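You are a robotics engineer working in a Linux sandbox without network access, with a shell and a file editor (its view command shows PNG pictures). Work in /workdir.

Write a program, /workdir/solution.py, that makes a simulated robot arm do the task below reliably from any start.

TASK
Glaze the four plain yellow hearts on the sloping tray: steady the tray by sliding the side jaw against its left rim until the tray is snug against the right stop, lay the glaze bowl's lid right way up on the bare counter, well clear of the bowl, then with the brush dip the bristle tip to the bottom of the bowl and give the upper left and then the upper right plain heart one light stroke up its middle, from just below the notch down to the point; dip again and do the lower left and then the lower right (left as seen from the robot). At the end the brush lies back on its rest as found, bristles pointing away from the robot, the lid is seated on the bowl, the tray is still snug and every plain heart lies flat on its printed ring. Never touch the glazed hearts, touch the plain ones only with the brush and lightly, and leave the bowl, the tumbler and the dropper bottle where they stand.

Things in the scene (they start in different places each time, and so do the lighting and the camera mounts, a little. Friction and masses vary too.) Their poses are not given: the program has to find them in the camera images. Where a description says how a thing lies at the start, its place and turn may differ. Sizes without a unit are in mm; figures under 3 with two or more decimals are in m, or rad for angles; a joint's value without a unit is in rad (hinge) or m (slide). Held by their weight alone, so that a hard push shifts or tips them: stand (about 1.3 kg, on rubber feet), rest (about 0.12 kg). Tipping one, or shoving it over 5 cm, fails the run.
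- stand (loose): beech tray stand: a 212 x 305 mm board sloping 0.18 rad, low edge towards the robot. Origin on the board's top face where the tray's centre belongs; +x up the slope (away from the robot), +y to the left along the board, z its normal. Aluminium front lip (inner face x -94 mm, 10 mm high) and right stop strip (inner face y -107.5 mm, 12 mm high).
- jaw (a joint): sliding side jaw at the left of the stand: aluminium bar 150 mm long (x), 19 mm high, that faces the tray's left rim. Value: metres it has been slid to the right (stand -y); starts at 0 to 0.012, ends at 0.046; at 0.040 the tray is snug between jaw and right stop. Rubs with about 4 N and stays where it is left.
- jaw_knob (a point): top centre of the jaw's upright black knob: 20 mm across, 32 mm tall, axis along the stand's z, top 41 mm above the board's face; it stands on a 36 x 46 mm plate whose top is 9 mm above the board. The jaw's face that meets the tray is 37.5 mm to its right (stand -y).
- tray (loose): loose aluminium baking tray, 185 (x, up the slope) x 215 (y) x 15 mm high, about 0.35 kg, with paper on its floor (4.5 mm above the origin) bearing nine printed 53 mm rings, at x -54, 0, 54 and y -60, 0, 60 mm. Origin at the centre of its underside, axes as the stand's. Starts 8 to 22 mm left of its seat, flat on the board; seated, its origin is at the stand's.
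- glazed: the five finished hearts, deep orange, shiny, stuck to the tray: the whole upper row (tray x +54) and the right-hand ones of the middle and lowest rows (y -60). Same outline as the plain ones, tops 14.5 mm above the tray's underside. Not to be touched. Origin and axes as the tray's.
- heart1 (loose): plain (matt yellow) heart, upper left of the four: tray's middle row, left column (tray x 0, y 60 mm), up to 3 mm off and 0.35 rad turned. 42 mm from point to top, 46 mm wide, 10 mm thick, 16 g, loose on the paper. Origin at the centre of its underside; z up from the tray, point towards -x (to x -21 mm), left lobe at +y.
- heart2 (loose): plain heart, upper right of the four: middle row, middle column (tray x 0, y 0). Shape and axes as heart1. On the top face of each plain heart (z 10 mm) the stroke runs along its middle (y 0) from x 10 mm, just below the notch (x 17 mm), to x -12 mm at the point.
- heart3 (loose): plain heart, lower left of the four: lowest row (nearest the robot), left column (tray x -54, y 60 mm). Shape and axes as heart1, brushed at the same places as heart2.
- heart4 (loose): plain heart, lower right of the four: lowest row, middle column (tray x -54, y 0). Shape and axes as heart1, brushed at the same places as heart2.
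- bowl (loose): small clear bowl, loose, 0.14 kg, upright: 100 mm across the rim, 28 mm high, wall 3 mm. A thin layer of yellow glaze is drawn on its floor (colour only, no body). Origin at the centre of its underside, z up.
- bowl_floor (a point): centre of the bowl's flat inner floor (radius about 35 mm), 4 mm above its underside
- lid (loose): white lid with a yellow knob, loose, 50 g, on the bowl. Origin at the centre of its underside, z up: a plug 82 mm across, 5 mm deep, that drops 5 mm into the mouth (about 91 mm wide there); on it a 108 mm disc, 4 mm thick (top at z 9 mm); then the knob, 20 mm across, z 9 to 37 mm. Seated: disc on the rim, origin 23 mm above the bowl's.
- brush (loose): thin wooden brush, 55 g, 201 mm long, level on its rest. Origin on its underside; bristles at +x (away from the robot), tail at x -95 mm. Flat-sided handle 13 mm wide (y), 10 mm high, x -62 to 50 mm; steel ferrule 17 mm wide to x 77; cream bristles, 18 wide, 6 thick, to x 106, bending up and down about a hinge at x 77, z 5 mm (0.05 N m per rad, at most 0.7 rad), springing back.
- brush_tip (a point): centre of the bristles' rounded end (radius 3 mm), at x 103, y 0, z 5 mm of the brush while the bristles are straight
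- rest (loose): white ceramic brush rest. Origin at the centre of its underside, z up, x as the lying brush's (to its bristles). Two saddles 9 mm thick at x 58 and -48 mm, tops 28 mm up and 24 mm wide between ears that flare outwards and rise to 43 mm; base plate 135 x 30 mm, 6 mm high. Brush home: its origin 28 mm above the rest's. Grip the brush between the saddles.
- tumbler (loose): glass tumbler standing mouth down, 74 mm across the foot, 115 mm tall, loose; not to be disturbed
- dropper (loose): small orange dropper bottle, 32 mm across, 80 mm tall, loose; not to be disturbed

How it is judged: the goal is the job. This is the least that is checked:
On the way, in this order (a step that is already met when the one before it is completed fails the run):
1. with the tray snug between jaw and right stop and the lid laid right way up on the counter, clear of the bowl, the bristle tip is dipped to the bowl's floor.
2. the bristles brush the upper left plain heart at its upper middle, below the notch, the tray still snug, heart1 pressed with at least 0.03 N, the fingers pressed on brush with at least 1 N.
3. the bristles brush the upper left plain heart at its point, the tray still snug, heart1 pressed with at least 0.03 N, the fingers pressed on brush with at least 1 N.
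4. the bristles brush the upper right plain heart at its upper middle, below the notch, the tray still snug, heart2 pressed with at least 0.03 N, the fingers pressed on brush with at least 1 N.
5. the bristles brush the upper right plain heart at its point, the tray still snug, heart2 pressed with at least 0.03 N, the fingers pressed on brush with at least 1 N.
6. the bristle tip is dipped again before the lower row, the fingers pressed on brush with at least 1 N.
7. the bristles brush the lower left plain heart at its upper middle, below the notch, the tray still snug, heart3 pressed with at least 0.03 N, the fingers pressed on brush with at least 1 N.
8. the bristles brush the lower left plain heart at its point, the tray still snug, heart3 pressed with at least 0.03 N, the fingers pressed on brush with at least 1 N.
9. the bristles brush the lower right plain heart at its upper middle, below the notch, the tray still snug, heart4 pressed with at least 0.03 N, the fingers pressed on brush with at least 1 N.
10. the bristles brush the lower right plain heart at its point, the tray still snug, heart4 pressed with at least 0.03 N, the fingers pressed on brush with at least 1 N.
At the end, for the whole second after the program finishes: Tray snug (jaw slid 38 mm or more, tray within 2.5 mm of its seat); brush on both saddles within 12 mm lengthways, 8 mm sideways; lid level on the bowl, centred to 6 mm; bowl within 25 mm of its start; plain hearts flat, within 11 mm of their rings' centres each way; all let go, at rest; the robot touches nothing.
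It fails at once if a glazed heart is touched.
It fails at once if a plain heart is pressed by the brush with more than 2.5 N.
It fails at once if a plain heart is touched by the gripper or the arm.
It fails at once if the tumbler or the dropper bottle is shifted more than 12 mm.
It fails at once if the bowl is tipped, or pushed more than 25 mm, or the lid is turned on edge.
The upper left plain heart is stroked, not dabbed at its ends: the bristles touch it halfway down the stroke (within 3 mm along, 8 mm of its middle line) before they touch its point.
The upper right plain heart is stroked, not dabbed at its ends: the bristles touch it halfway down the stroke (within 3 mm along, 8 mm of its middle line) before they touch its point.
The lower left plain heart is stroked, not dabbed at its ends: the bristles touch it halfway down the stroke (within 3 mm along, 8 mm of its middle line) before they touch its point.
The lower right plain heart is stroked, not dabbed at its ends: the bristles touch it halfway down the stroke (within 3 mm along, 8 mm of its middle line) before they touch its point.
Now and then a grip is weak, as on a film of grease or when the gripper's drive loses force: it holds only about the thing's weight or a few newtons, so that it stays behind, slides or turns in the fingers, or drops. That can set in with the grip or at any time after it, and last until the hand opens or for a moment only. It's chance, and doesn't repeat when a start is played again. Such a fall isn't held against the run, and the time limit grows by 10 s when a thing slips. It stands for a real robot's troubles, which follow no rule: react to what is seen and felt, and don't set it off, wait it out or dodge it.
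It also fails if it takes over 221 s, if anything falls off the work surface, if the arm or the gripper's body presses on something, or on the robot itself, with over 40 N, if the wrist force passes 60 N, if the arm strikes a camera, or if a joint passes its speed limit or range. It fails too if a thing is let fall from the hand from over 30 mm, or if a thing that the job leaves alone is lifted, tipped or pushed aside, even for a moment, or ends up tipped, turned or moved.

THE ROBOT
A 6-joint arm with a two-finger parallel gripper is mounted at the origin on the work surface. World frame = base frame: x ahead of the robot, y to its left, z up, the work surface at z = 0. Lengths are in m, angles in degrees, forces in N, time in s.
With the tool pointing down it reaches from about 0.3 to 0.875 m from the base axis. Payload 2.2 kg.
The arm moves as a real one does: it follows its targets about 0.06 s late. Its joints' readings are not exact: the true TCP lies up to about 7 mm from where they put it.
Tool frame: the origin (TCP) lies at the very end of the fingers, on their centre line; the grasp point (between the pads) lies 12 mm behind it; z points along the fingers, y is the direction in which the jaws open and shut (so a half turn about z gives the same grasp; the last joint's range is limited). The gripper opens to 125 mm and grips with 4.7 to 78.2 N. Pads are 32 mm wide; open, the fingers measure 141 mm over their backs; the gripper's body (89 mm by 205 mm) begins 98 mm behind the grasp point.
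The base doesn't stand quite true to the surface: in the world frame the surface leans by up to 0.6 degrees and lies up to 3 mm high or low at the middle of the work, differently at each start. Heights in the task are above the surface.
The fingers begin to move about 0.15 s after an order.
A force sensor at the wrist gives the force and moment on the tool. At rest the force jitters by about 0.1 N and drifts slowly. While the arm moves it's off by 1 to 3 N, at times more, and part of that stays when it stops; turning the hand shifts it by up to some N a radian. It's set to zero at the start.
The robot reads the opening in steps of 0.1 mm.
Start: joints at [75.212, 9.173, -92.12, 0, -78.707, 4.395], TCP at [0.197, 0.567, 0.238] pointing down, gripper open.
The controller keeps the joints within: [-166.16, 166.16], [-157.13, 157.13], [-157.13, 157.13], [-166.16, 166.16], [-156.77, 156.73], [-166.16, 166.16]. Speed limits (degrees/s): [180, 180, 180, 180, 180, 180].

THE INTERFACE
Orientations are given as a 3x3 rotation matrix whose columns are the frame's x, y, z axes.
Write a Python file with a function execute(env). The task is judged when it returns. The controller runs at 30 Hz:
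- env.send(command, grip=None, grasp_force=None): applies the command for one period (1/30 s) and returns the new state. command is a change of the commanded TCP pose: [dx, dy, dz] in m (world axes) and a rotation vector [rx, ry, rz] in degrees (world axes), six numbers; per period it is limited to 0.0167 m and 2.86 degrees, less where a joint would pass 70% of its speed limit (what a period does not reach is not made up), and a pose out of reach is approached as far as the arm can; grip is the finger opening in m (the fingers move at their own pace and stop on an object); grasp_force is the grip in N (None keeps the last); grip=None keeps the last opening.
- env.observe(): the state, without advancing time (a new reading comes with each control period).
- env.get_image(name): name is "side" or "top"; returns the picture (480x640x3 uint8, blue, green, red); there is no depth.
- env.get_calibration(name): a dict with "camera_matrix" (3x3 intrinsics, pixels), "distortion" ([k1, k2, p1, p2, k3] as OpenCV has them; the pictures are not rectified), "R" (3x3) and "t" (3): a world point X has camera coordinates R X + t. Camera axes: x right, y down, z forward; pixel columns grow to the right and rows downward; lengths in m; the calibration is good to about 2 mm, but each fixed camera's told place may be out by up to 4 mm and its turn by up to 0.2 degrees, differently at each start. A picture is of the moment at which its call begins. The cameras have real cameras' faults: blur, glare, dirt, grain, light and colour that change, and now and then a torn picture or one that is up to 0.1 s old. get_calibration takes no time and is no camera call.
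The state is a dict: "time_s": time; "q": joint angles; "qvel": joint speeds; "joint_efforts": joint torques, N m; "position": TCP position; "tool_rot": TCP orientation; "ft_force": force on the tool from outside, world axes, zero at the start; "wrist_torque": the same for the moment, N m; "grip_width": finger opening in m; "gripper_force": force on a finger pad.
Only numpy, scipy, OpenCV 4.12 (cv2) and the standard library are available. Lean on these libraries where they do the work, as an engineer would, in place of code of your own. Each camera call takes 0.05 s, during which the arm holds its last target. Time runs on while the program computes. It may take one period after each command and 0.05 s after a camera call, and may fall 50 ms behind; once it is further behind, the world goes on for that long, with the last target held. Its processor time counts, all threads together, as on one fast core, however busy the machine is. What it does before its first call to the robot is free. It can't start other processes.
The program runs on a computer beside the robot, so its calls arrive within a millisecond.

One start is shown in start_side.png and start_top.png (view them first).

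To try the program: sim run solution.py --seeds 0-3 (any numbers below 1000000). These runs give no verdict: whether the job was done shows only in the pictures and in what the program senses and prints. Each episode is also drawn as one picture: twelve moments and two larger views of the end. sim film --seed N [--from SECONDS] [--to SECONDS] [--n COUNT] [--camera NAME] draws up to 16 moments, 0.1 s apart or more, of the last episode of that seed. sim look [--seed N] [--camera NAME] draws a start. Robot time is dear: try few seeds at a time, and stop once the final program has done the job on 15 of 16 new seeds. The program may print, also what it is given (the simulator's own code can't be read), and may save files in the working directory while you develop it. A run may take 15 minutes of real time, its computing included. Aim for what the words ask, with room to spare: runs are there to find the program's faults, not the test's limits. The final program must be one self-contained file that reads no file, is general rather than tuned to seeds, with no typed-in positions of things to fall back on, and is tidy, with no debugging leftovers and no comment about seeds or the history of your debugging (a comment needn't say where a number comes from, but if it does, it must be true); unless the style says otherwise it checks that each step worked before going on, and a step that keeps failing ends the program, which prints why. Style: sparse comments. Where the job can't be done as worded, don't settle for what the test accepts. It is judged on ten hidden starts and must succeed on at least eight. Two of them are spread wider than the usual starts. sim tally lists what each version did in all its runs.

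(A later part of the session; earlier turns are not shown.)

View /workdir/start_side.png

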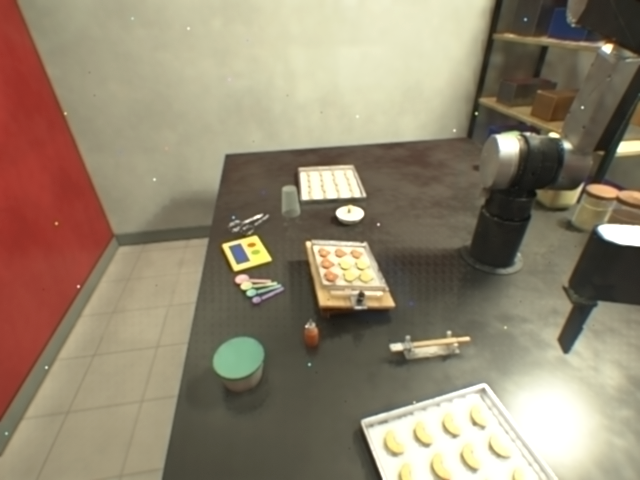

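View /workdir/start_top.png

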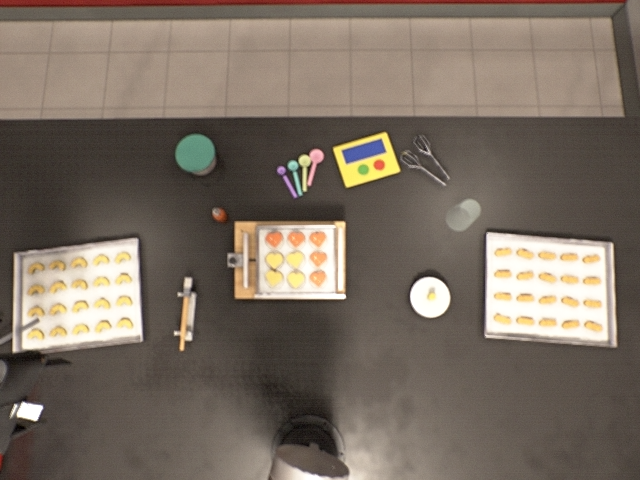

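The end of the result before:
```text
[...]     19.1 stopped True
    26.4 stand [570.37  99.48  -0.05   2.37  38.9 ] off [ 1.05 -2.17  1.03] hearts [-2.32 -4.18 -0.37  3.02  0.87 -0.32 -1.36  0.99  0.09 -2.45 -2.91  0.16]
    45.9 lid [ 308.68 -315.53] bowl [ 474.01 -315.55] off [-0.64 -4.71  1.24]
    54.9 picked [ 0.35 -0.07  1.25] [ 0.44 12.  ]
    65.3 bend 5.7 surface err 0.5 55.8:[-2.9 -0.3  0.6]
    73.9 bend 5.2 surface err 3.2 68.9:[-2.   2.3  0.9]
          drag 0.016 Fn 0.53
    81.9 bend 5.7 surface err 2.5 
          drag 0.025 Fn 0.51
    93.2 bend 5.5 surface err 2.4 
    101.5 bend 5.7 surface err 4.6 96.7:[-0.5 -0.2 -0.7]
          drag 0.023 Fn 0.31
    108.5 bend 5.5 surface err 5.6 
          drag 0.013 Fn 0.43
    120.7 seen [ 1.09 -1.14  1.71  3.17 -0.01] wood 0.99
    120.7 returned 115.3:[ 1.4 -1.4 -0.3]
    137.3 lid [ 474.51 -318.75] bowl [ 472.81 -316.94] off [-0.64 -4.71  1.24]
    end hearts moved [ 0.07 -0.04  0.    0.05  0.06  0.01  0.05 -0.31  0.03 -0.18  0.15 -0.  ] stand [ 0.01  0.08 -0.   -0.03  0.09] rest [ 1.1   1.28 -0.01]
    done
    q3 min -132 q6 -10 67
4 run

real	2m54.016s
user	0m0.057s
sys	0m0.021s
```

```bash
cd /workdir; cat > t11.py <<'E'
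exec(open('t1.py').read())
A=[]
for i in sys.argv[1:]:
    k=0
    for s,top,side in load(i):
        if s['tag']=='look':
            k+=1
            if k==3: side.backdrop=side.image;top.backdrop=top.image
        if s['tag']=='hover':
            B=s['brush'];v=fit([side],lambda *q:placed(B@about_grip(*q),BRUSH),(0,0,0),(1,1,.015),hidden=placed(s['pose'],FINGERS),on_backdrop=True)
            print(i,round(s['t']),'tip in heart frame',apply(inv(s['face'])@B@about_grip(*v),TIP),'planned',apply(inv(s['face'])@B,TIP))
            A.append(np.vstack([overlay(top,placed(B,BRUSH),apply(B,(-10,0,0)),46,90,5),overlay(side,placed(B,BRUSH),apply(B,(60,0,0)),46,36,5)]))
cv2.imwrite('pics/a.png',np.vstack([np.hstack(A[k:k+8]) for k in range(0,len(A)//8*8,8)]))
E
python3 t11.py 3 4 5 6; ls -t pics | head -4
```

View /workdir/pics/a.png

```text
3 73 tip in heart frame [ 8.86  0.05 32.61] planned [ 8.28  0.05 30.67]
3 80 tip in heart frame [ 9.56 -0.41 31.76] planned [ 9.59 -0.41 31.65]
3 100 tip in heart frame [ 8.44  0.03 31.12] planned [ 8.71  0.03 30.95]
3 108 tip in heart frame [11.27  0.99 35.1 ] planned [ 8.92  1.   31.08]
4 72 tip in heart frame [ 8.1  -0.14 29.22] planned [ 8.68 -0.14 30.85]
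4 79 tip in heart frame [10.47  0.53 26.95] planned [ 9.07  0.53 31.45]
4 99 tip in heart frame [ 5.67  0.05 27.97] planned [ 8.82  0.05 31.05]
4 107 tip in heart frame [ 7.85 -0.01 28.65] planned [ 8.98 -0.01 31.45]
5 73 tip in heart frame [ 9.62 -0.22 31.84] planned [ 8.19 -0.22 30.28]
5 81 tip in heart frame [10.5  -0.17 32.1 ] planned [ 9.44 -0.16 31.21]
5 103 tip in heart frame [ 9.02 -0.17 31.47] planned [ 8.6  -0.17 30.57]
5 111 tip in heart frame [ 9.54 -0.4  33.3 ] planned [ 9.2  -0.4  31.13]
6 71 tip in heart frame [10.2  -0.33 32.48] planned [ 9.42 -0.34 30.12]
6 78 tip in heart frame [ 6.17  0.51 32.08] planned [ 9.    0.51 31.6 ]
6 98 tip in heart frame [ 7.83  0.04 30.17] planned [ 8.47  0.04 30.54]
6 105 tip in heart frame [ 8.27  0.36 31.05] planned [ 8.7   0.36 30.93]
a.png
film_33_6.png
film_33_5.png
film_33_4.png
```

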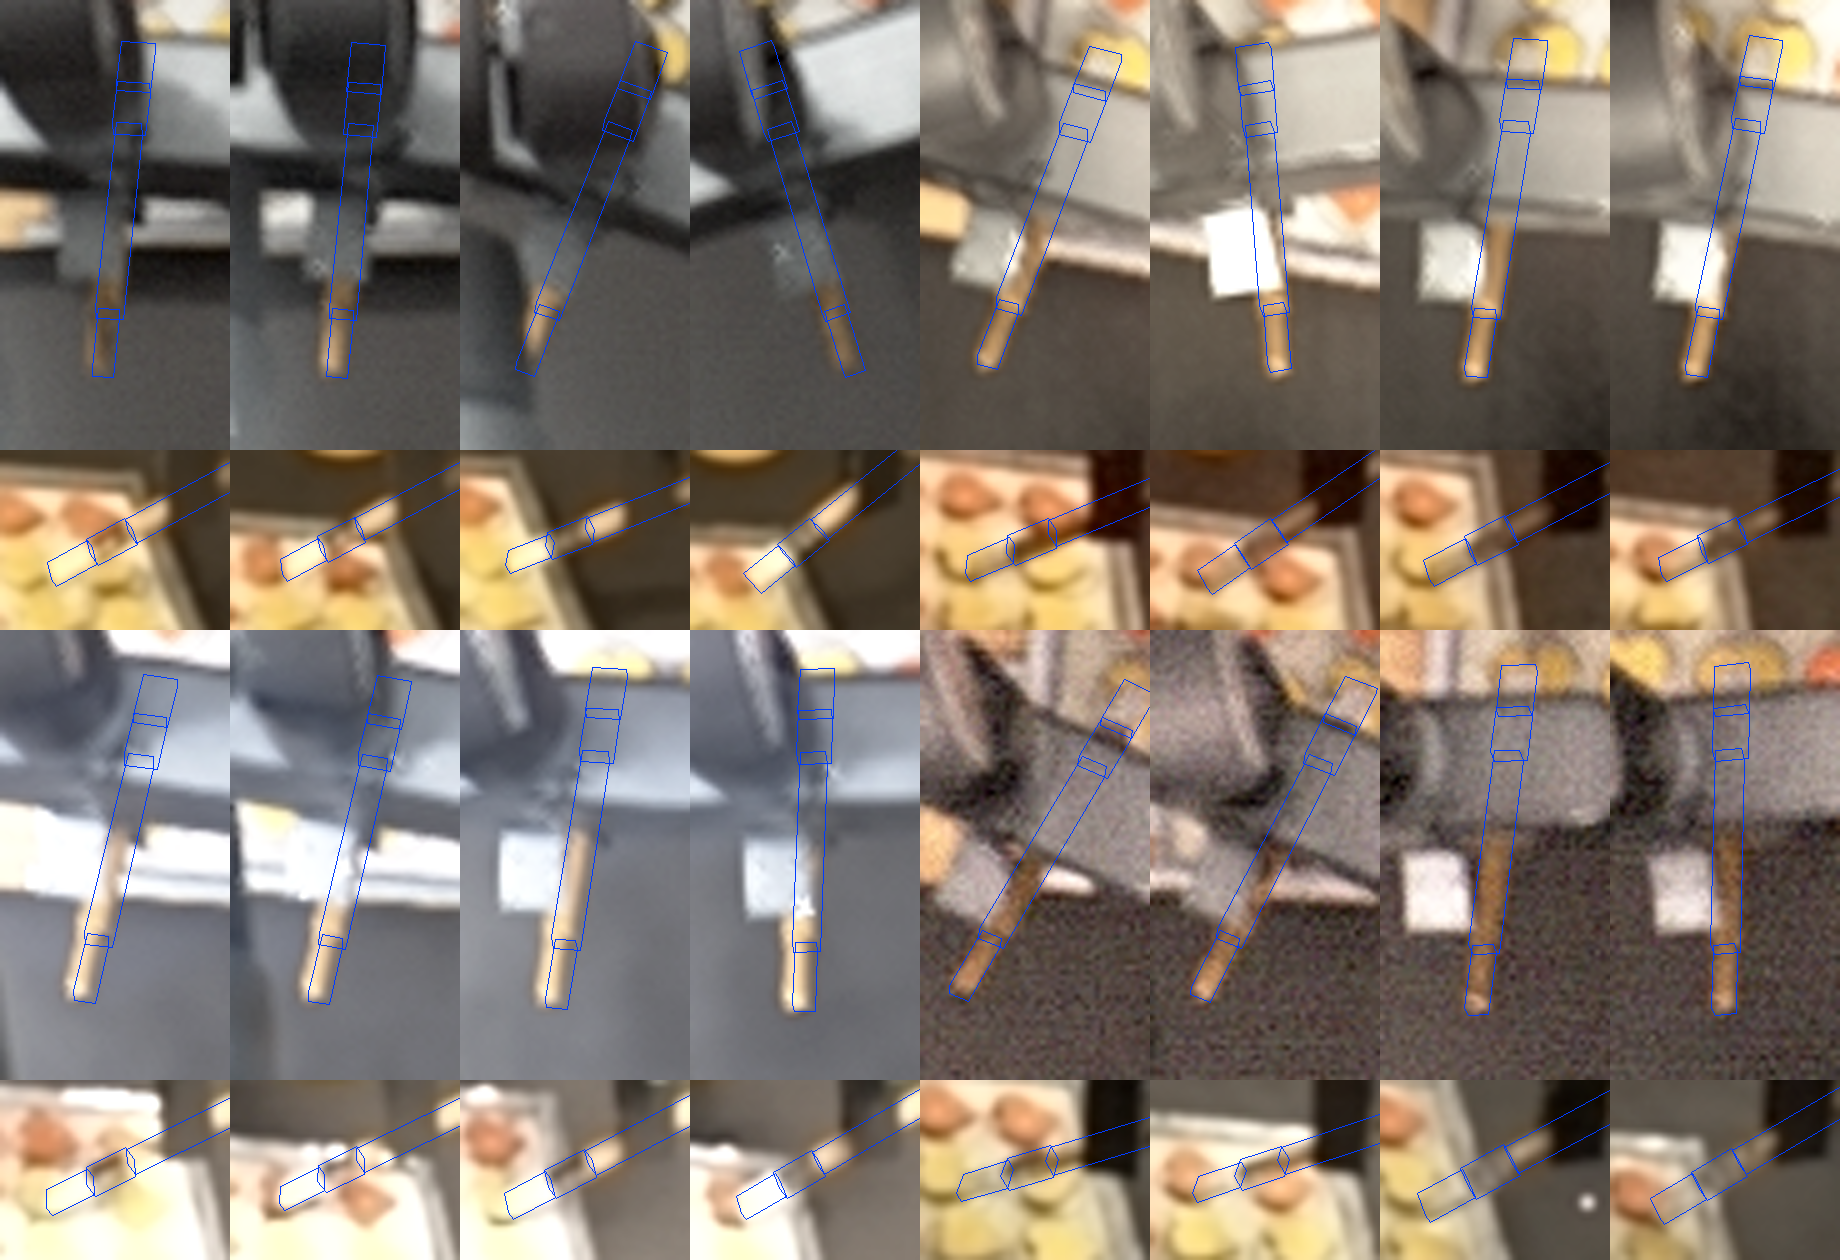

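```bash
cd /workdir; python3 - <<'E'
s=open('part4.py').read()
s=s.replace("if gap > (3.5 if stopped else 1.0) or jaw < JAW_SNUG - (5 if stopped else 2):","if gap > (5 if stopped else 2.5) or jaw < JAW_SNUG - (7 if stopped else 3):")
open('part4.py','w').write(s)
s=open('dev.py').read()
s=s.replace("DEVLOOK=True","DEVLOOK=False").replace("        r=s.e.send(*a,**k)","""        j=_G.get('j')
        if j and 'DROP' in globals():
            if 'n' not in _G and j.arm.held_width and DROP(j,j.arm,j.arm.pose[:3,3]): _G['n']=14;print(_T(),'INJECT',j.arm.pose[:3,3])
            if _G.get('n',0)>0: _G['n']-=1;k['grip']=j.arm.state['grip_width']+.002 if _G['n']>11 else (.026 if j.arm.force==25 else .018)
        r=s.e.send(*a,**k)""")
open('dev.py','w').write(s)
E
cat > inj.sh <<'E'
cd /workdir; cat part1.py part2.py part3.py part4.py > sol_$1.py; cat sol_$1.py dev.py inj_$1.py > x_$1.py; rm sol_$1.py; sim run x_$1.py --seeds $2 > log_$1; python3 ren.py log_$1; cat log_$1 >> injlogs
E
echo 'DROP=lambda j,a,p: a.held_width==20 and 70<norm(p[:2]-j.bowl)<120' > inj_A.py
echo 'DROP=lambda j,a,p: a.held_width==13 and norm(p[:2]-j.bowl)<100 and p[2]<85' > inj_B.py
echo 'DROP=lambda j,a,p: a.held_width==13 and j.surface is not None' > inj_C.py
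cat > inj_D.py <<'E'
_pb=Job.pick_brush
def _pick(j,brush,tilt,depth,feel):
    if 'turned' in _G: return _pb(j,brush,tilt,depth,feel)
    _G['turned']=1;_pb(j,brush,-.35,depth,feel)
    j.hold=j.gripped=inv(tool_down(pose(GRIP_X,0,5,0,-tilt)@pose(z=-depth)))
Job.pick_brush=_pick
E
(bash inj.sh A 7 & bash inj.sh B 8 & bash inj.sh C 10 & bash inj.sh D 11 & wait); for k in A B C D; do grep -v -e '^ *$' -e 'data/r_' -e 'printed:' log_$k; done
```

```text
seed 7: ran (160.07 s, 2.28 s of it while the program computed)
  peaks (forces smoothed over 0.04 s; joint_speed as a share of its limit): {'wrist_N': 24.19, 'joint_speed': 0.49}
    0.0 stand [606.31 -50.42  -0.11   8.42  13.68] lid [ 601.06 -307.34] rest [429.98 295.93  -0.1 ] place [ 435. -306.]
    17.8 stopped False
    25.6 stand [606.11 -50.52  -0.11   0.73  39.75] off [ 2.08 -4.11  1.03] hearts [-3.45 -2.35 -0.19 -3.36  0.01  0.39 -0.88  0.04 -0.21 -4.89  0.11 -0.3 ]
    37.8 INJECT [ 529.22 -306.75   70.65]
    43.3 lid [ 476.73 -307.09] bowl [ 601.06 -307.34] off [ 1.31 -5.62  4.75]
    43.3 s, opening the bowl: it slid out of the fingers
    58.2 lid [ 435.8  -305.95] bowl [ 601.06 -307.34] off [ 1.31 -5.62  4.75]
    67.8 picked [2.53 0.32 1.34] [ 0.44 12.  ]
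    68.7 s, dipping: the grip has gone weak
    73.2 picked [2.53 0.32 1.34] [ 0.44 12.  ]
    83.5 bend 6.0 surface err 0.4 68.7:[1.1 0.2 0.1] 68.7:[-1.3  0.1  0.1] 69.6:[ 0.8 -0.1  0.2] 74.1:[-0.4  0.7  0.2]
    92.5 bend 5.9 surface err 0.2 87.2:[-0.  -0.4 -0.6]
          drag 0.013 Fn 0.37
    100.5 bend 5.9 surface err -0.5 
          drag 0.021 Fn 0.34
    111.5 bend 6.0 surface err 1.1 
    120.5 bend 6.1 surface err -0.1 115.2:[-0.1 -0.  -0. ]
          drag 0.020 Fn 0.33
    128.2 bend 5.9 surface err -0.3 
          drag 0.014 Fn 0.45
    141.0 seen [ 1.65 -2.36 -3.07  3.4  -0.01] wood 1.06
    141.0 returned 135.2:[0.2 0.7 0.5]
    157.5 lid [ 602.93 -308.99] bowl [ 601.94 -307.79] off [ 1.31 -5.62  4.75]
    end hearts moved [-0.    0.08 -0.01  0.07 -0.04  0.02  0.06  0.02 -0.01 -0.04 -0.   -0.  ] stand [ 0.03  0.    0.   -0.07  0.01] rest [ 0.5   0.67 -0.01]
    done
    q3 min -136 q6 -19 89
seed 7 drawn, picture: /workdir/pics/film_34_7.png
1 run
seed 8: ran (163.47 s, 2.77 s of it while the program computed)
  peaks (forces smoothed over 0.04 s; joint_speed as a share of its limit): {'wrist_N': 25.48, 'joint_speed': 0.5}
    0.0 stand [544.5  -51.87   0.11  17.09   4.1 ] lid [ 534.19 -382.01] rest [483.76 362.21  -0.01] place [ 369. -381.]
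    18.9 stopped True
    26.4 stand [544.19 -51.94   0.11   3.09  39.79] off [ 3.77 -3.23  3.84] hearts [-0.66 -1.85 -0.23 -2.5   1.93 -0.12  0.12  0.35  0.3  -2.4  -1.03 -0.33]
    46.7 lid [ 369.05 -381.45] bowl [ 534.19 -382.01] off [ 1.43 -6.49  4.03]
    55.9 picked [ 3.79 -1.63  5.69] [ 0.44 12.  ]
    63.2 INJECT [ 470.44 -362.58   84.62]
    64.0 s, dipping: it slid out of the fingers
    69.0 seen [-0.06 -0.43  0.65 -2.23 -0.01] wood 0.00
    fetching the brush from [ 427. -341.   19.]
    79.8 picked [ 0.87 -6.79  6.25] [0.  3.3]
    89.7 picked [ 3.79 -1.63  5.69] [ 0.44 12.  ]
    100.2 bend 5.8 surface err 1.6 56.8:[-0.1 -5.  -3.2] 85.5:[ 1.  -1.2 -3.1] 90.6:[ 1.7 -5.4 -2.9]
    103.8 s, stroking heart 1: the brush has moved in the fingers
    112.0 picked [ 3.79 -1.63  5.69] [ 0.44 12.  ]
    120.9 bend 4.5 surface err 3.9 103.8:[-2.3 10.9  4.7] 104.4:[-3.  10.9  4.8] 106.8:[  5.1 -12.   -6.4] 108.2:[0.7 1.7 1.6] 113.0:[-0.3 -3.1 -3.3] 115.4:[-2.1  0.9 -0. ]
          drag 0.020 Fn 0.60
    128.5 bend 5.2 surface err 3.2 
          drag 0.024 Fn 0.49
    140.1 bend 5.3 surface err 3.3 
    143.7 s, stroking heart 3: the brush has moved in the fingers
    144.9 s, stroking heart 3: the brush has moved in the fingers
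    152.8 seen [ 0.24 -1.02  0.14  3.23 -0.02] wood 1.03
    157.3 picked [ 3.79 -1.63  5.69] [ 0.44 12.  ]
    160.6 s, stroking heart 3: the brush has moved in the fingers
    161.8 s, stroking heart 3: the brush has moved in the fingers
    stopped: stroking heart 3 keeps failing
    143.7:[-0.9  9.2  4.7] 144.3:[-0.2  0.6  0. ] 144.9:[-0.1  8.8  5.1] 145.4:[-0.8  8.6  4.9] 147.9:[ 3.7 -0.6  2.1] 158.2:[ 0.5 -3.6 -3. ] 160.6:[-2.8  9.8  4.7] 161.2:[-1.6  1.3 -0.3] 161.8:[-0.6  9.1  5. ]
    q3 min -137 q6 -22 92
seed 8 drawn, picture: /workdir/pics/film_37_8.png
1 run
seed 10: ran (175.7 s, 3.05 s of it while the program computed)
  peaks (forces smoothed over 0.04 s; joint_speed as a share of its limit): {'wrist_N': 24.25, 'joint_speed': 0.48}
    0.0 stand [567.75 -48.55  -0.14  18.25   5.79] lid [ 517.29 -279.63] rest [470.41 378.94  -0.25] place [ 351. -279.]
    19.7 stopped True
    27.1 stand [567.43 -48.83  -0.14   1.    39.53] off [ 4.19 -3.74  1.64] hearts [ 2.19  0.9   0.13  0.36  0.82 -0.25  0.64 -2.48 -0.27  0.83 -1.22  0.  ]
    46.8 lid [ 351.4  -278.56] bowl [ 517.29 -279.63] off [ 3.09 -5.77  2.98]
    56.7 picked [5.67 1.97 1.36] [ 0.44 12.  ]
    66.7 bend 6.0 surface err 2.9 57.6:[-3.  -0.7  0. ]
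    75.6 bend 6.1 surface err -0.8 70.0:[-0.2 -3.4  0.6]
    75.6 INJECT [507.25  14.9  104.91]
    76.3 s, stroking heart 1: it slid out of the fingers
    80.0 seen [ 1.66  0.42 -2.99 -3.29  0.01] wood 0.00
    fetching the brush from [326.  40.   1.]
    89.8 picked [ 3.78 -0.72  0.31] [0.  3.3]
    99.2 picked [5.67 1.97 1.36] [ 0.44 12.  ]
    108.0 bend 6.0 surface err -1.6 95.1:[-0.9  3.9 -2. ] 100.1:[ 3.  -0.5 -0.3] 102.5:[ 0.5 -4.   0.8]
          drag 0.010 Fn 0.54
    115.9 bend 6.0 surface err -0.9 
          drag 0.004 Fn 0.40
    127.3 bend 5.8 surface err -1.0 
    136.1 bend 5.8 surface err -1.4 130.6:[0.1 0.2 0. ]
          drag 0.023 Fn 0.44
    143.9 bend 5.8 surface err -1.4 
          drag 0.016 Fn 0.33
    157.0 seen [ 1.4  -0.26  0.15  0.89 -0.02] wood 1.08
    157.0 returned 151.0:[-0.4  4.  -1. ]
    173.3 lid [ 520.97 -281.29] bowl [ 518.31 -279.94] off [ 3.09 -5.77  2.98]
    end hearts moved [ 0.3   0.02  0.01 -0.3   0.37 -0.   -0.02 -0.08 -0.01  0.07  0.08  0.  ] stand [ 0.01  0.06 -0.   -0.05  0.05] rest [ 1.6   0.37 -0.02]
    done
    q3 min -141 q6 -21 97
seed 10 drawn, picture: /workdir/pics/film_36_10.png
1 run
seed 11: stopped at 231.01 s: out of time (231.01 s, 4.98 s of it while the program computed)
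  peaks (forces smoothed over 0.04 s; joint_speed as a share of its limit): {'wrist_N': 25.4, 'joint_speed': 0.49}
    0.0 stand [460.64 -97.41  -0.19  12.48   0.18] lid [ 480.97 -335.94] rest [375.98 408.64   0.1 ] place [ 315. -336.]
    19.7 stopped True
    27.6 stand [460.56 -97.01  -0.19   3.81  37.77] off [-2.21 -1.83  6.88] hearts [ 2.9  -1.03  0.17  0.8  -0.49  0.08  2.24  1.92  0.41  0.69  0.45 -0.01]
    47.8 lid [523.28 544.49] bowl [ 480.97 -335.94] off [-2.76 -2.62  5.94]
    55.4 picked [-2.03 -3.55 -1.37] [-0.35 12.    1.  ]
    56.3 s, dipping: the brush has moved in the fingers
    72.2 seen [ 0.62 -1.62 -1.88 -1.27  0.  ] wood 0.00
    fetching the brush from [199. 310.  -3.]
    81.0 picked [-2.91 -1.12  4.71] [0.  3.3 1. ]
    95.8 seen [ 0.76 -1.46 -1.99 -1.54  0.  ] wood 0.01
    fetching the brush from [323. 263.  -2.]
    105.0 picked [-2.38 -1.54  5.94] [0.  3.3 1. ]
    105.3 s, dipping: it slid out of the fingers
    107.7 seen [ 0.62 -1.65 -1.66 -1.2   0.  ] wood 0.01
    fetching the brush from [322. 261.  -1.]
    116.5 picked [-2.43 -1.53  6.62] [0.  3.3 1. ]
    131.5 seen [ 0.53 -1.82 -1.77 -1.    0.  ] wood 0.00
    fetching the brush from [197. 335.  -6.]
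    140.2 picked [-3.68 -0.88  2.33] [0.  3.3 1. ]
    154.7 seen [ 0.68 -1.63 -1.86 -1.25  0.01] wood 0.01
    fetching the brush from [303. 261.  -1.]
    163.9 picked [-2.4  -1.56  6.26] [0.  3.3 1. ]
    164.5 s, dipping: the brush will not stay on its rest
    173.9 bend 5.9 surface err 3.9 56.3:[  2.7  -7.8 -49.7] 56.3:[ 22.5 -21.7 -23.1] 58.3:[ 10.6 -14.5  37. ] 84.9:[ 16.7 -21.7 -34.7] 120.2:[ 18.7 -17.7 -34.7] 144.2:[ 19.5 -15.5 -34.2]
    183.0 bend 5.6 surface err 5.5 178.0:[-2.1  3.2  1.8]
          drag -0.011 Fn 0.44
    189.5 bend 5.9 surface err 7.9 
          drag -0.015 Fn 0.31
    192.6 s, stroking heart 2: the bristles were not felt on the heart
    199.3 bend 5.6 surface err 6.2 194.2:[0.3 0.2 0.1] 194.8:[-0.3 -0.2  0.2]
          drag -0.011 Fn 0.38
    210.3 bend 5.8 surface err 4.1 
    219.3 bend 5.8 surface err 5.4 214.3:[0.2 0.  0. ]
          drag -0.018 Fn 0.27
    222.4 s, stroking heart 3: the bristles were not felt on the heart
    229.1 bend 5.8 surface err 5.7 224.0:[-0.   0.3 -0.3] 224.6:[-0.3 -0.3  0.2]
    q3 min -142 q6 -31 49
seed 11 drawn, picture: /workdir/pics/film_35_11.png
1 run
```

```bash
cd /workdir; python3 pl.py 12 20 7; cp pics/a.png pics/c.png; python3 hv.py 8:56.8:103.8:115.4:143.7:144.3:144.9 11:56.3:58.3:84.9:120.2:178:194.2; cat > t12.py <<'E'
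exec(open('t1.py').read())
S=[(s['top'],s['side']) for s,_,_ in load(11) if s['tag']=='look']
cv2.imwrite('pics/b.png',np.vstack([np.hstack([S[k][j] for k in (2,3,4)]) for j in (0,1)]))
E
python3 t12.py
```

View /workdir/pics/a.png

View /workdir/pics/b.png

View /workdir/pics/c.png

```text
[('look', 0.0), ('look', 25.6), ('look', 43.3), ('look', 58.2), ('held', 68.7), ('held', 68.7), ('held', 69.6), ('held', 74.1), ('held', 87.2), ('held', 115.2), ('held', 135.2), ('look', 141.0), ('look', 157.5)]
```

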